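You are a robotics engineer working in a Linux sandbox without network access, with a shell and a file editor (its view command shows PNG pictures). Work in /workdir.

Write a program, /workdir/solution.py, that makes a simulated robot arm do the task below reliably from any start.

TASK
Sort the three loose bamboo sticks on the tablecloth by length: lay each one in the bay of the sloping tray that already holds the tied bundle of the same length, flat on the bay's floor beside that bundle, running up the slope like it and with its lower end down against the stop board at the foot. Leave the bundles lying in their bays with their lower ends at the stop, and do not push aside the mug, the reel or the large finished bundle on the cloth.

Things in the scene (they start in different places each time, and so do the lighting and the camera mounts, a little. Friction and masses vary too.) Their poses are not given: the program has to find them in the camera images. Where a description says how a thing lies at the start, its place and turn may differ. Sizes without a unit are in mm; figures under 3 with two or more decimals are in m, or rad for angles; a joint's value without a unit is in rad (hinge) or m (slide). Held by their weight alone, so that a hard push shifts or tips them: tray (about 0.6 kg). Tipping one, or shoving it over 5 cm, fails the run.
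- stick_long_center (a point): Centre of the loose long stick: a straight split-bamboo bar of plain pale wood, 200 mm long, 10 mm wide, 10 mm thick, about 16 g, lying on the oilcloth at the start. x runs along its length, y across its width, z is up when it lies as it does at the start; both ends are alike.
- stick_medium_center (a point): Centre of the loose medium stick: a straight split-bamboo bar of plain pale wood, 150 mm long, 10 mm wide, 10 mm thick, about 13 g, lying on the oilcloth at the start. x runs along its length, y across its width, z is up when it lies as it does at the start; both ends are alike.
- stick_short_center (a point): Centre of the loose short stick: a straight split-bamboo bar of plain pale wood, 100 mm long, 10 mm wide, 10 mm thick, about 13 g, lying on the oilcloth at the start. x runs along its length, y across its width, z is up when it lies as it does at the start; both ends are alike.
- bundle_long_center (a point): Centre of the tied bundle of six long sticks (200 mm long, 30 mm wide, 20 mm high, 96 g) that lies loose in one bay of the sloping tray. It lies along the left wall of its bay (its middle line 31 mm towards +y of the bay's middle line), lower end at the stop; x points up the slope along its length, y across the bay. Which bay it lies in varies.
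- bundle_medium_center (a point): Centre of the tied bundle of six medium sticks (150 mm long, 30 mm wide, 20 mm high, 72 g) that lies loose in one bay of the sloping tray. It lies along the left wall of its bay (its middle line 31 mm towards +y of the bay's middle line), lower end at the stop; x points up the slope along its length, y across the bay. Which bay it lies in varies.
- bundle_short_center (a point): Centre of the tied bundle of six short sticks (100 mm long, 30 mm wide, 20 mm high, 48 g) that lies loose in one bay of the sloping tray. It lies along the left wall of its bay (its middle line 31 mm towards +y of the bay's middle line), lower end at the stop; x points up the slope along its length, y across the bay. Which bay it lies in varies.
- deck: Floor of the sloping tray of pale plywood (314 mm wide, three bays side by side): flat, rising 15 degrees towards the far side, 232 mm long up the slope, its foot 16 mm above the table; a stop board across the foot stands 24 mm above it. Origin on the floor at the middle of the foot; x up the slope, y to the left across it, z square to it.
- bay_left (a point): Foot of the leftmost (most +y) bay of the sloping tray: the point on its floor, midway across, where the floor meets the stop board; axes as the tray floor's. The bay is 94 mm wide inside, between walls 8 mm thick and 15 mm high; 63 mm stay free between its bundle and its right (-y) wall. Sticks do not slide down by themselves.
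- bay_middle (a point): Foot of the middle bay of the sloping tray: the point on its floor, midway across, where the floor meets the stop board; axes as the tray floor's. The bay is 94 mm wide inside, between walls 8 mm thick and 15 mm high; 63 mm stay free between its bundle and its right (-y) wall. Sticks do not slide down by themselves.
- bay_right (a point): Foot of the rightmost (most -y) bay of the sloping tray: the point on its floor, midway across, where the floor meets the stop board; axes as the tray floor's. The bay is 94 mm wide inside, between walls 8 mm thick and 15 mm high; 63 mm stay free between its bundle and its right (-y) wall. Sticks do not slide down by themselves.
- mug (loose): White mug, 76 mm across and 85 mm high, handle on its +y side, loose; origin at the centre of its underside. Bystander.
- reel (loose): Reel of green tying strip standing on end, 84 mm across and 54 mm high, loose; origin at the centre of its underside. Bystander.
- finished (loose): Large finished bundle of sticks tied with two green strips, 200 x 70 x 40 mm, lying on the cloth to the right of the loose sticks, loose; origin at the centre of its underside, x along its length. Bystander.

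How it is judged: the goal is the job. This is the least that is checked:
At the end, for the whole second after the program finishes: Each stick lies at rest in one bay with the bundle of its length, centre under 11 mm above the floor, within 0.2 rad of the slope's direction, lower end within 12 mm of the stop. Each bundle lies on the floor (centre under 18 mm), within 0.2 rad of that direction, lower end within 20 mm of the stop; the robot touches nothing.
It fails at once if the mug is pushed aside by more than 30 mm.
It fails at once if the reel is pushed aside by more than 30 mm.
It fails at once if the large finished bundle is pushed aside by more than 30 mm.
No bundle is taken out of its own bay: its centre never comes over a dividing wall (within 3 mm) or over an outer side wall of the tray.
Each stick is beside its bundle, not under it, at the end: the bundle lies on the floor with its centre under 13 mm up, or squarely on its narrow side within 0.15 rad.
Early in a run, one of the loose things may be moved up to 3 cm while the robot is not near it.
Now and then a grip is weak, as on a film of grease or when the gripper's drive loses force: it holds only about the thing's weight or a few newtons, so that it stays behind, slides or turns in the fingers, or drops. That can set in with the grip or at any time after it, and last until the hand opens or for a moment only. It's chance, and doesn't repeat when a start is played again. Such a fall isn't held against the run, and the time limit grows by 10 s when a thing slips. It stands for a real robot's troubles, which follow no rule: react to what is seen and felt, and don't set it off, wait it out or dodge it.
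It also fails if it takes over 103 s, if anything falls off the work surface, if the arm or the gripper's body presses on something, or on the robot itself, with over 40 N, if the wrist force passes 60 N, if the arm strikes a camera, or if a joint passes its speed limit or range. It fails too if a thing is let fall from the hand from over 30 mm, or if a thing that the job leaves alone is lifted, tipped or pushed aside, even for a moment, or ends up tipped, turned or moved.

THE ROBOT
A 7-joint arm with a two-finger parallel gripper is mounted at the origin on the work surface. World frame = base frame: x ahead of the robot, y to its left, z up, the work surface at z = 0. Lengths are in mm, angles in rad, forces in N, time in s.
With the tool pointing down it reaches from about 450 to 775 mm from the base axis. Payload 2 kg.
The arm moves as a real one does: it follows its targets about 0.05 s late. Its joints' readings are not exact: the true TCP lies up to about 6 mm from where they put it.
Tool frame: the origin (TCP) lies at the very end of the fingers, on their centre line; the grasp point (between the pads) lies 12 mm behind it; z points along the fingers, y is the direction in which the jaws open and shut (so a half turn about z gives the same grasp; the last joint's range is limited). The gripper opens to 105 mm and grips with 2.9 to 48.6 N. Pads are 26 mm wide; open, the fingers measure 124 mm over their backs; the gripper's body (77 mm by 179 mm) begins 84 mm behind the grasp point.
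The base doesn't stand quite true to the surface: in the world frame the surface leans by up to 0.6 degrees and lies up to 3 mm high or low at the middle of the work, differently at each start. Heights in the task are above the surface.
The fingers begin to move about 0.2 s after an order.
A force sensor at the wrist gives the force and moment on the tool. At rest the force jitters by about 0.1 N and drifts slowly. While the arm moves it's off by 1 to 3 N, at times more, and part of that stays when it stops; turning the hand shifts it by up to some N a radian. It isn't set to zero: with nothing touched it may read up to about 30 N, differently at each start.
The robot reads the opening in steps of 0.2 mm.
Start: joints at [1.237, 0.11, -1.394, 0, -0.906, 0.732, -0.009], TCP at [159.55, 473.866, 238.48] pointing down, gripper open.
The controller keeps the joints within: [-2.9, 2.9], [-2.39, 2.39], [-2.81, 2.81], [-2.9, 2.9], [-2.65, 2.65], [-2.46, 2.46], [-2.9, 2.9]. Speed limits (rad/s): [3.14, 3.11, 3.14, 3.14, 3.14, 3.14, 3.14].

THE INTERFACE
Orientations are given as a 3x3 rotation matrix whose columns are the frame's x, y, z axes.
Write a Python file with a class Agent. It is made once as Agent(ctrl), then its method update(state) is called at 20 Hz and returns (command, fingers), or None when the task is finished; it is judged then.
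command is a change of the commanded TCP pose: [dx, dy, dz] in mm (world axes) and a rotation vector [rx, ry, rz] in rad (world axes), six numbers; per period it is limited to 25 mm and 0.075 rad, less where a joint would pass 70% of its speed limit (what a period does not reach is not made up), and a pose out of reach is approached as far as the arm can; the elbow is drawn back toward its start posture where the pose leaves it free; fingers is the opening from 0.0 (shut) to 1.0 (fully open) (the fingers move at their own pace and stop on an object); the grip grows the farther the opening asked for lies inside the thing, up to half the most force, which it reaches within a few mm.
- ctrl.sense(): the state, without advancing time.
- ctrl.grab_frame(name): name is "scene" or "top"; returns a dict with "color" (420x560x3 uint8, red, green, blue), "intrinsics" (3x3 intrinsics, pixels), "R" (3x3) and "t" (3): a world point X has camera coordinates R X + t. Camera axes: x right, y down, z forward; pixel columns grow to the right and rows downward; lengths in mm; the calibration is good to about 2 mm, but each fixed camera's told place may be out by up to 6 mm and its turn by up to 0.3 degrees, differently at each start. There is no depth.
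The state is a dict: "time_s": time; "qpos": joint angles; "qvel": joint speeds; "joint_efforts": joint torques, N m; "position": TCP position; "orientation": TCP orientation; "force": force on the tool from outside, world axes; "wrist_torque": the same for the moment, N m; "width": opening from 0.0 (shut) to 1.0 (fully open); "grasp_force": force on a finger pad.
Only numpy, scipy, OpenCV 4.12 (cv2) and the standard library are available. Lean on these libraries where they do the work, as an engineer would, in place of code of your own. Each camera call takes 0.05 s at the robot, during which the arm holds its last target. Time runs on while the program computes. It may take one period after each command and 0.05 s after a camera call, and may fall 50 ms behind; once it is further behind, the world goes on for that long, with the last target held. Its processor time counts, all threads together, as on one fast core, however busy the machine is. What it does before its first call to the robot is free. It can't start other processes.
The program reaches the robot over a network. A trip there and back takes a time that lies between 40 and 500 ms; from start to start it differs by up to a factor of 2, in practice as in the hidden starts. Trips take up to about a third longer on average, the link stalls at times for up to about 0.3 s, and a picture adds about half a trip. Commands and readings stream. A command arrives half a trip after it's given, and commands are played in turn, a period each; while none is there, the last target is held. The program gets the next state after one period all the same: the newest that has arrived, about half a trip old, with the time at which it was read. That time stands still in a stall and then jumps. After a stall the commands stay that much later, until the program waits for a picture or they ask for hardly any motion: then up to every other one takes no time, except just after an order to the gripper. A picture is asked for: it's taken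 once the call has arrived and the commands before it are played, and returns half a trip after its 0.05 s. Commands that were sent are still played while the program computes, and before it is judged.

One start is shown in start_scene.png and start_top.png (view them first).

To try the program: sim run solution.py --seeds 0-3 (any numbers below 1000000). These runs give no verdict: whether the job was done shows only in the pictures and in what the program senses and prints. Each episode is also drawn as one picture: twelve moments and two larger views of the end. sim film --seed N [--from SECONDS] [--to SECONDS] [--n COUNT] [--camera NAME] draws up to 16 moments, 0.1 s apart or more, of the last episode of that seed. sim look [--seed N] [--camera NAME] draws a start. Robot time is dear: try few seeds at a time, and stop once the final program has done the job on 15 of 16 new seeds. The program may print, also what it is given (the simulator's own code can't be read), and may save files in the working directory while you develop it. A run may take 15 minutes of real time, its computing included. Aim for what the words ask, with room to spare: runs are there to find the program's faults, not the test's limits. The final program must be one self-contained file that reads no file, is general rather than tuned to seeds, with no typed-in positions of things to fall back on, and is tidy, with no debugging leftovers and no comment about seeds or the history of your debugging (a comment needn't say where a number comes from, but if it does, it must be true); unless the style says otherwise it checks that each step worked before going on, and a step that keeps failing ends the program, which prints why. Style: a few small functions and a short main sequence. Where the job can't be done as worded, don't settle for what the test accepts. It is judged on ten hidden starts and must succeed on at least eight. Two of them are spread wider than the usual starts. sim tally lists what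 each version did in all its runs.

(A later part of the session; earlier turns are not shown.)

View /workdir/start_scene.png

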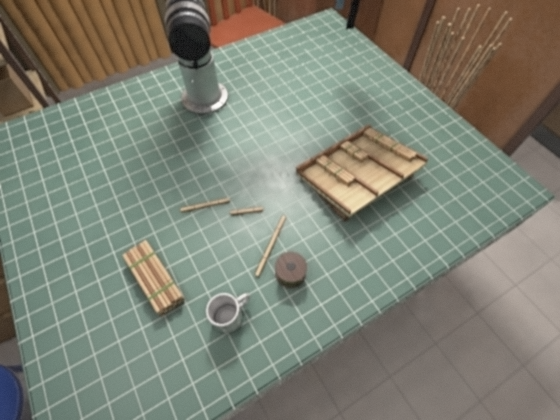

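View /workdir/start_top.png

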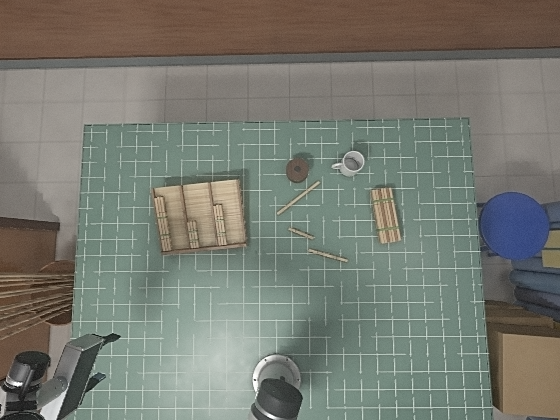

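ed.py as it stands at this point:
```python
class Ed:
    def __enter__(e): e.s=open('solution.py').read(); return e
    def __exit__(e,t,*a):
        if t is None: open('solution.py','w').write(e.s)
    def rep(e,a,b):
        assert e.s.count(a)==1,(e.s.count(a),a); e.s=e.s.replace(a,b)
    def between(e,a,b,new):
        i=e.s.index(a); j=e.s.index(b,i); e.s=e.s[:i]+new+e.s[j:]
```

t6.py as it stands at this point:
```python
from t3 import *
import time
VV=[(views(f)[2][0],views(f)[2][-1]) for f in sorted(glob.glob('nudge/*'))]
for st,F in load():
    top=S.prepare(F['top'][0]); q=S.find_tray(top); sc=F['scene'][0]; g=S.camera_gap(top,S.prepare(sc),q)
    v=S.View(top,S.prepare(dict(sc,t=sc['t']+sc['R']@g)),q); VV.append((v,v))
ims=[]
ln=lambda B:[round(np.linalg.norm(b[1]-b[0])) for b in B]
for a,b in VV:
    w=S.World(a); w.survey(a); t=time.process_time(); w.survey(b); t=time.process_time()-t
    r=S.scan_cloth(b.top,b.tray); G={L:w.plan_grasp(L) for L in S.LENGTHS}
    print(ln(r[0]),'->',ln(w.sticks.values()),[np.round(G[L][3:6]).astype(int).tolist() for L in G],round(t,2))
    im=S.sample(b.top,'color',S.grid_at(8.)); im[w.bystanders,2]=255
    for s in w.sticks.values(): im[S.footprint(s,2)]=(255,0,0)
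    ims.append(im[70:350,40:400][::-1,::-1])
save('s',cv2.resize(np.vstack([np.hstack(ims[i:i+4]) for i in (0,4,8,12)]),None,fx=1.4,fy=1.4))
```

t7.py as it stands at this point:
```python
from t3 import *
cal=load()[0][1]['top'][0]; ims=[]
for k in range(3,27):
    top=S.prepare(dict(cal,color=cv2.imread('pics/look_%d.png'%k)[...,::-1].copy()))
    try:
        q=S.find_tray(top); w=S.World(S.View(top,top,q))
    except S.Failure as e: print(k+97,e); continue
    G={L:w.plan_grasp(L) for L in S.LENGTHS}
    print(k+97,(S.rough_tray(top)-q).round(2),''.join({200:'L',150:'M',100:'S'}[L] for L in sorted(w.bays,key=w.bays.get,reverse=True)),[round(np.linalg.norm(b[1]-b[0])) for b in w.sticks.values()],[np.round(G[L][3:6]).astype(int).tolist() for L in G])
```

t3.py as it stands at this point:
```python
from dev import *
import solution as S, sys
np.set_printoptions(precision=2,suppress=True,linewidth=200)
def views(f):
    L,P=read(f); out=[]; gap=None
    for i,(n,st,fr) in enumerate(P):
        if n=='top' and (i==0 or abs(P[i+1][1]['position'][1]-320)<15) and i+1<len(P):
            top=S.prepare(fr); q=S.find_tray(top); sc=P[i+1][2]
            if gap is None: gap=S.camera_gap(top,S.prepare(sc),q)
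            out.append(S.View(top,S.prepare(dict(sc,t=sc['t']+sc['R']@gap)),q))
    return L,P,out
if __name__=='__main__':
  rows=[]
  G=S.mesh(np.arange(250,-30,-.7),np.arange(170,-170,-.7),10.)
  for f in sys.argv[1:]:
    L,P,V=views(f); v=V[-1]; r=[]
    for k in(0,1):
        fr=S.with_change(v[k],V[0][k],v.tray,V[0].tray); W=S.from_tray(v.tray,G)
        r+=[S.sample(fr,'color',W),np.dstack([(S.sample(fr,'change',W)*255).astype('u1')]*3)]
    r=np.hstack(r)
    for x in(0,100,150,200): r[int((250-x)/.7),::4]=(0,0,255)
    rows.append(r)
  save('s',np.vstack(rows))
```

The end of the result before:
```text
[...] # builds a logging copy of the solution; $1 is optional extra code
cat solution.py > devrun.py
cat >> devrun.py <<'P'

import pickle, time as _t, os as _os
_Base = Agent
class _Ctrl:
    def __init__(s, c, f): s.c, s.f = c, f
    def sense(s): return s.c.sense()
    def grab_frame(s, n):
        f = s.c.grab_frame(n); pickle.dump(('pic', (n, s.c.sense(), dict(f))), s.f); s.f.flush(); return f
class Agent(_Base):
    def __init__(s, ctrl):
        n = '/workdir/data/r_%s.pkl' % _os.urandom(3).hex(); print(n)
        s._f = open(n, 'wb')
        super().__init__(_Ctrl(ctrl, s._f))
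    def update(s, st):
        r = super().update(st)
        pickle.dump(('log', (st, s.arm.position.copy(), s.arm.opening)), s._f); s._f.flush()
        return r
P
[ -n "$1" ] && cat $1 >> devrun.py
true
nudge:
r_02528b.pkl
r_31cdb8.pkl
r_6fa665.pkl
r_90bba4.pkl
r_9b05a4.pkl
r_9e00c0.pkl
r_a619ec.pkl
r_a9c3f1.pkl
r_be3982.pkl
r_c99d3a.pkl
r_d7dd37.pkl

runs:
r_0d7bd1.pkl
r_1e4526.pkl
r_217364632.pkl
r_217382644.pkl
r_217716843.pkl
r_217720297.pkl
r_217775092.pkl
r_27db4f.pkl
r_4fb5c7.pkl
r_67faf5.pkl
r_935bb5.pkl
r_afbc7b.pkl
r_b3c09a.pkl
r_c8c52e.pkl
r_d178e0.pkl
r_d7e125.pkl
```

```bash
cd /workdir && sed -n 312,430p solution.py; python3 - <<'E'
from ed import *
s=open('t3.py').read()
s=s.replace("""    for i,(n,st,fr) in enumerate(P):
        if n=='top' and (i==0 or abs(P[i+1][1]['position'][1]-320)<15) and i+1<len(P):
            top=S.prepare(fr); q=S.find_tray(top); sc=P[i+1][2]
""","""    d=-1 if P[0][0]=='scene' else 1
    for i,(n,st,fr) in enumerate(P):
        if n=='top' and i+d<len(P) and (i<=1 or abs(P[max(i,i+d)][1]['position'][1]-320)<15):
            top=S.prepare(fr); q=S.find_tray(top); sc=P[i+d][2]
""")
open('t3.py','w').write(s)
E
python3 t6.py; python3 t7.py
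```

```text


def sharpen(top, layer, relief, length, stick):
    """Move a rough stick onto its top face, which is lighter than its rim; returns the contrast and the stick."""
    template = np.zeros((length + 9, 19), np.float32)
    template[4:-4, :4] = template[4:-4, -4:] = -1 / 8
    template[4:-4, 6:13] = 1 / 7
    template[:3, 6:13] = template[-3:, 6:13] = -0.5
    template[5:8, 6:13] = template[-8:-5, 6:13] = 0.5 + 1 / 7
    ahead, aside = np.arange(-20.0, 21), np.arange(-14.0, 15)
    patch = mesh(np.arange(-length / 2 - 24, length / 2 + 25), np.arange(-23.0, 24), THICK / 2)
    found = []
    for turn in np.arange(-14, 15, 2) / length:
        axis = Rotation.from_rotvec(turn * UP).apply(unit(stick[1] - stick[0]))
        side = unit(np.cross(UP, axis))
        image = sample(top, layer, stick.mean(0) + patch @ [axis, side, np.cross(axis, side)])
        _, score, _, (j, i) = cv2.minMaxLoc(cv2.matchTemplate(image, template, cv2.TM_CCORR))
        found.append((score, *(stick.mean(0) + ahead[i] * axis + aside[j] * side)[:2], np.arctan2(axis[1], axis[0])))
    contrast, *pose = max(found)
    return contrast, resting(relief, length, *pose)


def tip_window(position, overhang):
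    """Points in the plane of a stick held up for show at this TCP position, around its far end."""
    return position + mesh(np.arange(18.0, overhang + 40), np.arange(-30.0, 31), 5.0) @ sloping(0).T


def find_tip(frame, position, overhang):
    """How far ahead and to the left of the TCP the held stick's far end appears."""
    wood = cv2.GaussianBlur(sample(frame, "wood", tip_window(position, overhang)), (0, 0), 1.5)
    ridge = wood - cv2.morphologyEx(wood, cv2.MORPH_OPEN, np.ones((1, 35), np.uint8))
    if ridge.max() < 0.07:
        return None
    labels = ndimage.label(ridge > ridge.max() / 2)[0]
    rows, columns = np.nonzero(labels == labels.flat[ridge.argmax()])
    return np.array([rows.max() + 18.0, columns[rows > rows.max() - 15].mean() - 30])


def has_moved(stick, before, now):
    """Whether wood has appeared near the stick where there was none. The hand may hide part of it."""
    axis, half = unit(stick[1] - stick[0]), span(stick) / 2
    near = stick.mean(0) + mesh(np.arange(-half - 40, half + 40), np.arange(-40.0, 41)) @ [axis, np.cross(UP, axis), UP]
    warmer = sample(now, "wood", near) - sample(before, "wood", near)
    redder = (sample(now, "log", near) - sample(before, "log", near))[..., 0]
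    return ((warmer > 0.16) & (redder > -0.2) & (sample(now, "wood", near) > 0.19)).sum() > 80


# ---------------------------------------------------------------- what lies where, and how to take hold of it

def fit_fingers(chart, point, axes, overhang):
    """The grasp at this point of a stick's underside that puts each finger midway in the gap on its side."""
    across = np.arange(4.0, 47)
    sides = [point + mesh(np.arange(-18.0, 19, CELL), sign * across) @ axes.T for sign in (1, -1)]
    rise = np.array([(lookup(chart, points) - points[..., 2]).max(0) for points in sides])
    free = np.where(rise > 4, across, across[-1]).min(1)
    left, right = np.clip((free - THICK / 2 - FINGER) / 2, 2, None)
    margin = min(left, right)
    graze = max(rise[0, across < left + 21].max(), rise[1, across < right + 21].max(), THICK * (margin < 7))
    bridging = rise[:, 6:20].max() < -6
    return Grasp(point + axes[:, 1] * (left - right) / 2, axes, THICK + left + right, margin, overhang,
                 graze, 8 if bridging else 12)


class World:
    """What the latest survey found, in the top camera's coordinates."""

    def __init__(self, view):
        self.first = view
        self.bays = match_bundles(view)
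        self.handled = set()        # the sticks that have been gripped
        self.at_stop = set()        # those known to have met the stop since they were last gripped
        self.survey(view)

    def survey(self, view):
        """Look for each stick in its lane, then lying free on the cloth, then wherever something has changed."""
        self.view, self.sticks = view, {}
        self.relief = tray_relief(view.tray, self.bays)
        bright, warm, self.bystanders = scan_cloth(view.top, view.tray)
        frames = [with_change(new, old, view.tray, self.first.tray) for new, old in zip(view[:2], self.first)]
        for length in self.handled:
            self.find_in_lane(length, frames)
        for length in self.missing():
            self.find_among(length, bright, warm)
        for length in self.missing():
            self.find_anywhere(length, frames)
        self.laid = {length for length, stick in self.sticks.items() if self.in_place(length, stick)}
        self.at_stop = set(self.laid)

    def missing(self):
        return [length for length in LENGTHS if length not in self.sticks]

    def is_new(self, bar):
        """Whether a bar is not just part of a stick found already."""
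        return all(lookup(footprint(other, 12) * 1.0, np.linspace(*bar)).mean() < 0.6 for other in self.sticks.values())

    def find_in_lane(self, length, frames):
        x, y, _ = from_tray(self.view.tray, [length / 2 + 6, self.bays[length] + LANE_Y, 0])
        stick, seen = cover_change(frames, self.relief, length, np.array([x, y, self.view.tray[2]]))
        if seen > 0.75:
            confirmed = length in self.at_stop and self.in_place(length, stick)
            self.sticks[length] = stick if confirmed else sharpen(frames[0], "brighter", self.relief, length, stick)[1]

    def find_among(self, length, bright, warm):
        """Take the bar nearest in length or, as two sticks may lie end to end, one end of a longer bar."""
        for bars, tolerance in ((bright, 9), (warm, 15), (bright + warm, 24)):
            fits = [(abs(span(bar) - length), bar) for bar in bars if abs(span(bar) - length) < tolerance]
            if self.take_least(length, fits):
                return
        ends = [np.array([a, a + length * unit(b - a)])
                for bar in bright + warm if span(bar) > length for a, b in (bar, bar[::-1])]
        fits = [sharpen(self.view.top, "light", self.relief, length, end) for end in ends if self.is_new(end)]
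        self.take_least(length, [(-contrast, stick) for contrast, stick in fits])

    def take_least(self, length, fits):
        """Of (misfit, bar) pairs, take the best new bar as this stick; returns whether there was one."""
        fits = [fit for fit in fits if self.is_new(fit[1])]
        if fits:
            self.sticks[length] = min(fits, key=lambda fit: fit[0])[1]
        return bool(fits)
[147, 196] -> [196, 147, 105] [[16, 100, 0], [16, 75, 0], [16, 50, 0]] 0.33
[195, 143, 95] -> [195, 143, 95] [[16, 100, 0], [16, 75, 0], [16, 50, 0]] 0.34
[98, 149, 201] -> [201, 149, 98] [[16, 100, 0], [8, 23, 0], [16, 50, 0]] 0.34
[147, 95, 194] -> [194, 147, 95] [[16, 100, 0], [16, 75, 0], [16, 50, 0]] 0.34
[97, 146, 195] -> [195, 146, 97] [[16, 100, 0], [16, 75, 0], [16, 50, 0]] 0.4
[275, 143] -> [200, 143, 100] [[16, 100, 0], [12, 75, 0], [16, 50, 1]] 1.03
[94, 144, 194] -> [194, 144, 94] [[16, 100, 0], [16, 75, 0], [16, 50, 0]] 0.56
[190, 95, 140] -> [198, 151, 95] [[16, 62, 0], [13, 75, 0], [2, 50, 10]] 0.35
[146, 196, 95] -> [196, 146, 95] [[16, 100, 0], [16, 75, 0], [16, 50, 0]] 0.34
[193, 146, 96] -> [193, 146, 96] [[16, 100, 0], [16, 75, 0], [16, 50, 0]] 0.34
[146, 197, 96] -> [197, 146, 96] [[16, 100, 0], [16, 75, 0], [16, 50, 0]] 0.33
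[149, 198, 95] -> [198, 149, 95] [[16, 100, 0], [16, 75, 0], [10, 50, 0]] 0.35
[98, 148, 201] -> [201, 148, 98] [[16, 100, 0], [11, 75, 0], [16, 50, 0]] 0.36
[146, 99, 198] -> [198, 146, 99] [[16, 100, 0], [16, 75, 0], [16, 50, 0]] 0.35
[148, 197, 98] -> [197, 148, 98] [[16, 100, 0], [16, 75, 0], [16, 50, 0]] 0.38
[145, 98, 198, 25] -> [198, 145, 98] [[14, 100, 0], [16, 75, 0], [16, 50, 0]] 0.48
[142, 194, 94] -> [194, 142, 94] [[16, 100, 0], [16, 75, 0], [16, 50, 0]] 0.34
[96, 146, 196] -> [196, 146, 96] [[16, 100, 0], [16, 75, 0], [16, 50, 0]] 0.33
[150, 99, 200] -> [200, 150, 99] [[16, 100, 0], [13, 75, 0], [16, 50, 0]] 0.34
[146, 198, 98] -> [198, 146, 98] [[16, 100, 0], [16, 75, 0], [16, 50, 0]] 0.34
[195, 97, 145] -> [195, 145, 97] [[16, 100, 0], [16, 75, 0], [16, 50, 0]] 0.37
[147, 97, 198] -> [198, 147, 97] [[16, 100, 0], [16, 75, 0], [16, 50, 0]] 0.37
[146, 97, 200] -> [200, 146, 97] [[16, 100, 0], [16, 75, 0], [16, 50, 0]] 0.34
100 [1.71 0.08 0.02] MLS [197, 146, 92] [[11, 113, 0], [16, 75, 0], [16, 50, 0]]
101 [0.2  5.24 0.  ] SML [200, 149, 94] [[16, 100, 0], [16, 75, 0], [16, 50, 0]]
102 [-1.33  4.22  0.  ] SLM [191, 144, 95] [[16, 100, 0], [16, 75, 0], [12, 68, 0]]
103 [-2.56  5.41 -0.  ] LMS [201, 149, 98] [[16, 100, 0], [16, 75, 0], [16, 50, 0]]
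104 [-0.24  6.1  -0.  ] SLM [191, 147, 94] [[16, 100, 0], [16, 75, 0], [16, 50, 0]]
105 [-0.47  4.72  0.01] MSL [204, 152, 100] [[16, 100, 0], [16, 75, 0], [16, 50, 0]]
106 [-2.01  5.27 -0.  ] SLM [199, 147, 96] [[16, 100, 0], [16, 75, 0], [16, 50, 0]]
107 [-1.22  5.49 -0.  ] LMS [197, 145, 93] [[16, 100, 0], [16, 75, 0], [16, 50, 0]]
108 [-1.25  5.55  0.  ] LMS [202, 151, 101] [[16, 100, 0], [16, 75, 0], [13, 50, 0]]
109 [-1.07  3.81  0.01] LMS [199, 144, 95] [[16, 100, 0], [16, 75, 0], [15, 50, 0]]
110 [-0.9   5.39 -0.  ] SLM [196, 147, 92] [[16, 100, 0], [16, 75, 0], [16, 50, 0]]
111 [1.23 5.01 0.  ] SML [194, 144, 94] [[16, 100, 0], [16, 75, 0], [16, 50, 0]]
112 [-0.41  6.04 -0.  ] SLM [204, 149, 100] [[16, 100, 0], [16, 75, 0], [16, 50, 0]]
113 [-1.97  4.1   0.  ] MSL [195, 144, 94] [[16, 100, 0], [16, 75, 0], [16, 50, 0]]
114 [-0.93  4.65  0.01] MLS [204, 151, 102] [[16, 100, 0], [16, 75, 0], [16, 50, 0]]
115 [-2.49  4.24  0.01] SML [201, 150, 100] [[16, 100, 0], [16, 75, 0], [16, 50, 0]]
116 [-1.53  5.04 -0.  ] SML [196, 147, 93] [[16, 100, 0], [16, 75, 0], [16, 50, 0]]
117 [-2.22  3.23  0.01] LMS [198, 146, 97] [[16, 100, 0], [16, 75, 0], [16, 50, 0]]
118 [-0.78  6.03 -0.  ] MSL [197, 148, 96] [[16, 100, 0], [16, 75, 0], [16, 50, 0]]
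119 [-0.99  6.32 -0.  ] LMS [201, 147, 98] [[16, 100, 0], [16, 75, 0], [16, 50, 0]]
120 [-0.84  5.22  0.  ] SLM [194, 142, 96] [[16, 100, 0], [16, 75, 0], [16, 50, 0]]
121 [-2.32  3.96 -0.  ] SML [195, 147, 98] [[16, 100, 0], [16, 75, 0], [16, 50, 0]]
122 [-1.57  5.06 -0.  ] SML [194, 143, 94] [[16, 100, 0], [16, 75, 0], [16, 50, 0]]
123 [-1.66  6.27 -0.  ] LSM [194, 143, 96] [[16, 100, 0], [16, 75, 0], [16, 50, 0]]
```

```bash
cd /workdir && cp pics/s.png pics/s6.png; OMP_NUM_THREADS=1 timeout 1500 python3 t10.py
```

View /workdir/pics/s6.png

View /workdir/pics/s.png

```text
2809 nudges 170 crowded
10 misread 3 tight
(5, np.int64(200), 8, {200: 4, 150: 0, 100: 25}, [16, 16, 16])
(5, np.int64(100), 10, {200: 4, 150: 0, 100: 24}, [16, 16, 16])
(11, np.int64(200), 3, {200: 21, 150: 0, 100: 0}, [16, 16, 16])
(17, np.int64(150), 4, {200: 0, 150: 12, 100: 0}, [16, 12, 16])
(17, np.int64(150), 2, {200: 0, 150: -1, 100: 187}, [16, 9])
(18, np.int64(150), 6, {200: 0, 150: 12, 100: 0}, [16, 16, 11])
(31, np.int64(150), 13, {200: 0, 150: -1, 100: 68}, [16, 16])
(31, np.int64(150), 7, {200: 0, 150: 2, 100: 78}, [16, 2, 16])
(31, np.int64(150), 12, {200: 0, 150: 2, 100: 76}, [16, 2, 16])
(44, np.int64(200), 6, {200: 3, 150: 15, 100: 0}, [16, 16, 16])
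(18, np.int64(150), 14, {200: 0, 150: 1, 100: 0}, [16, 16, 2])
(25, np.int64(100), 4, {200: 0, 150: 0, 100: 1}, [16, 16, 2])
(25, np.int64(100), 7, {200: 0, 150: 0, 100: 1}, [16, 16, 2])
```

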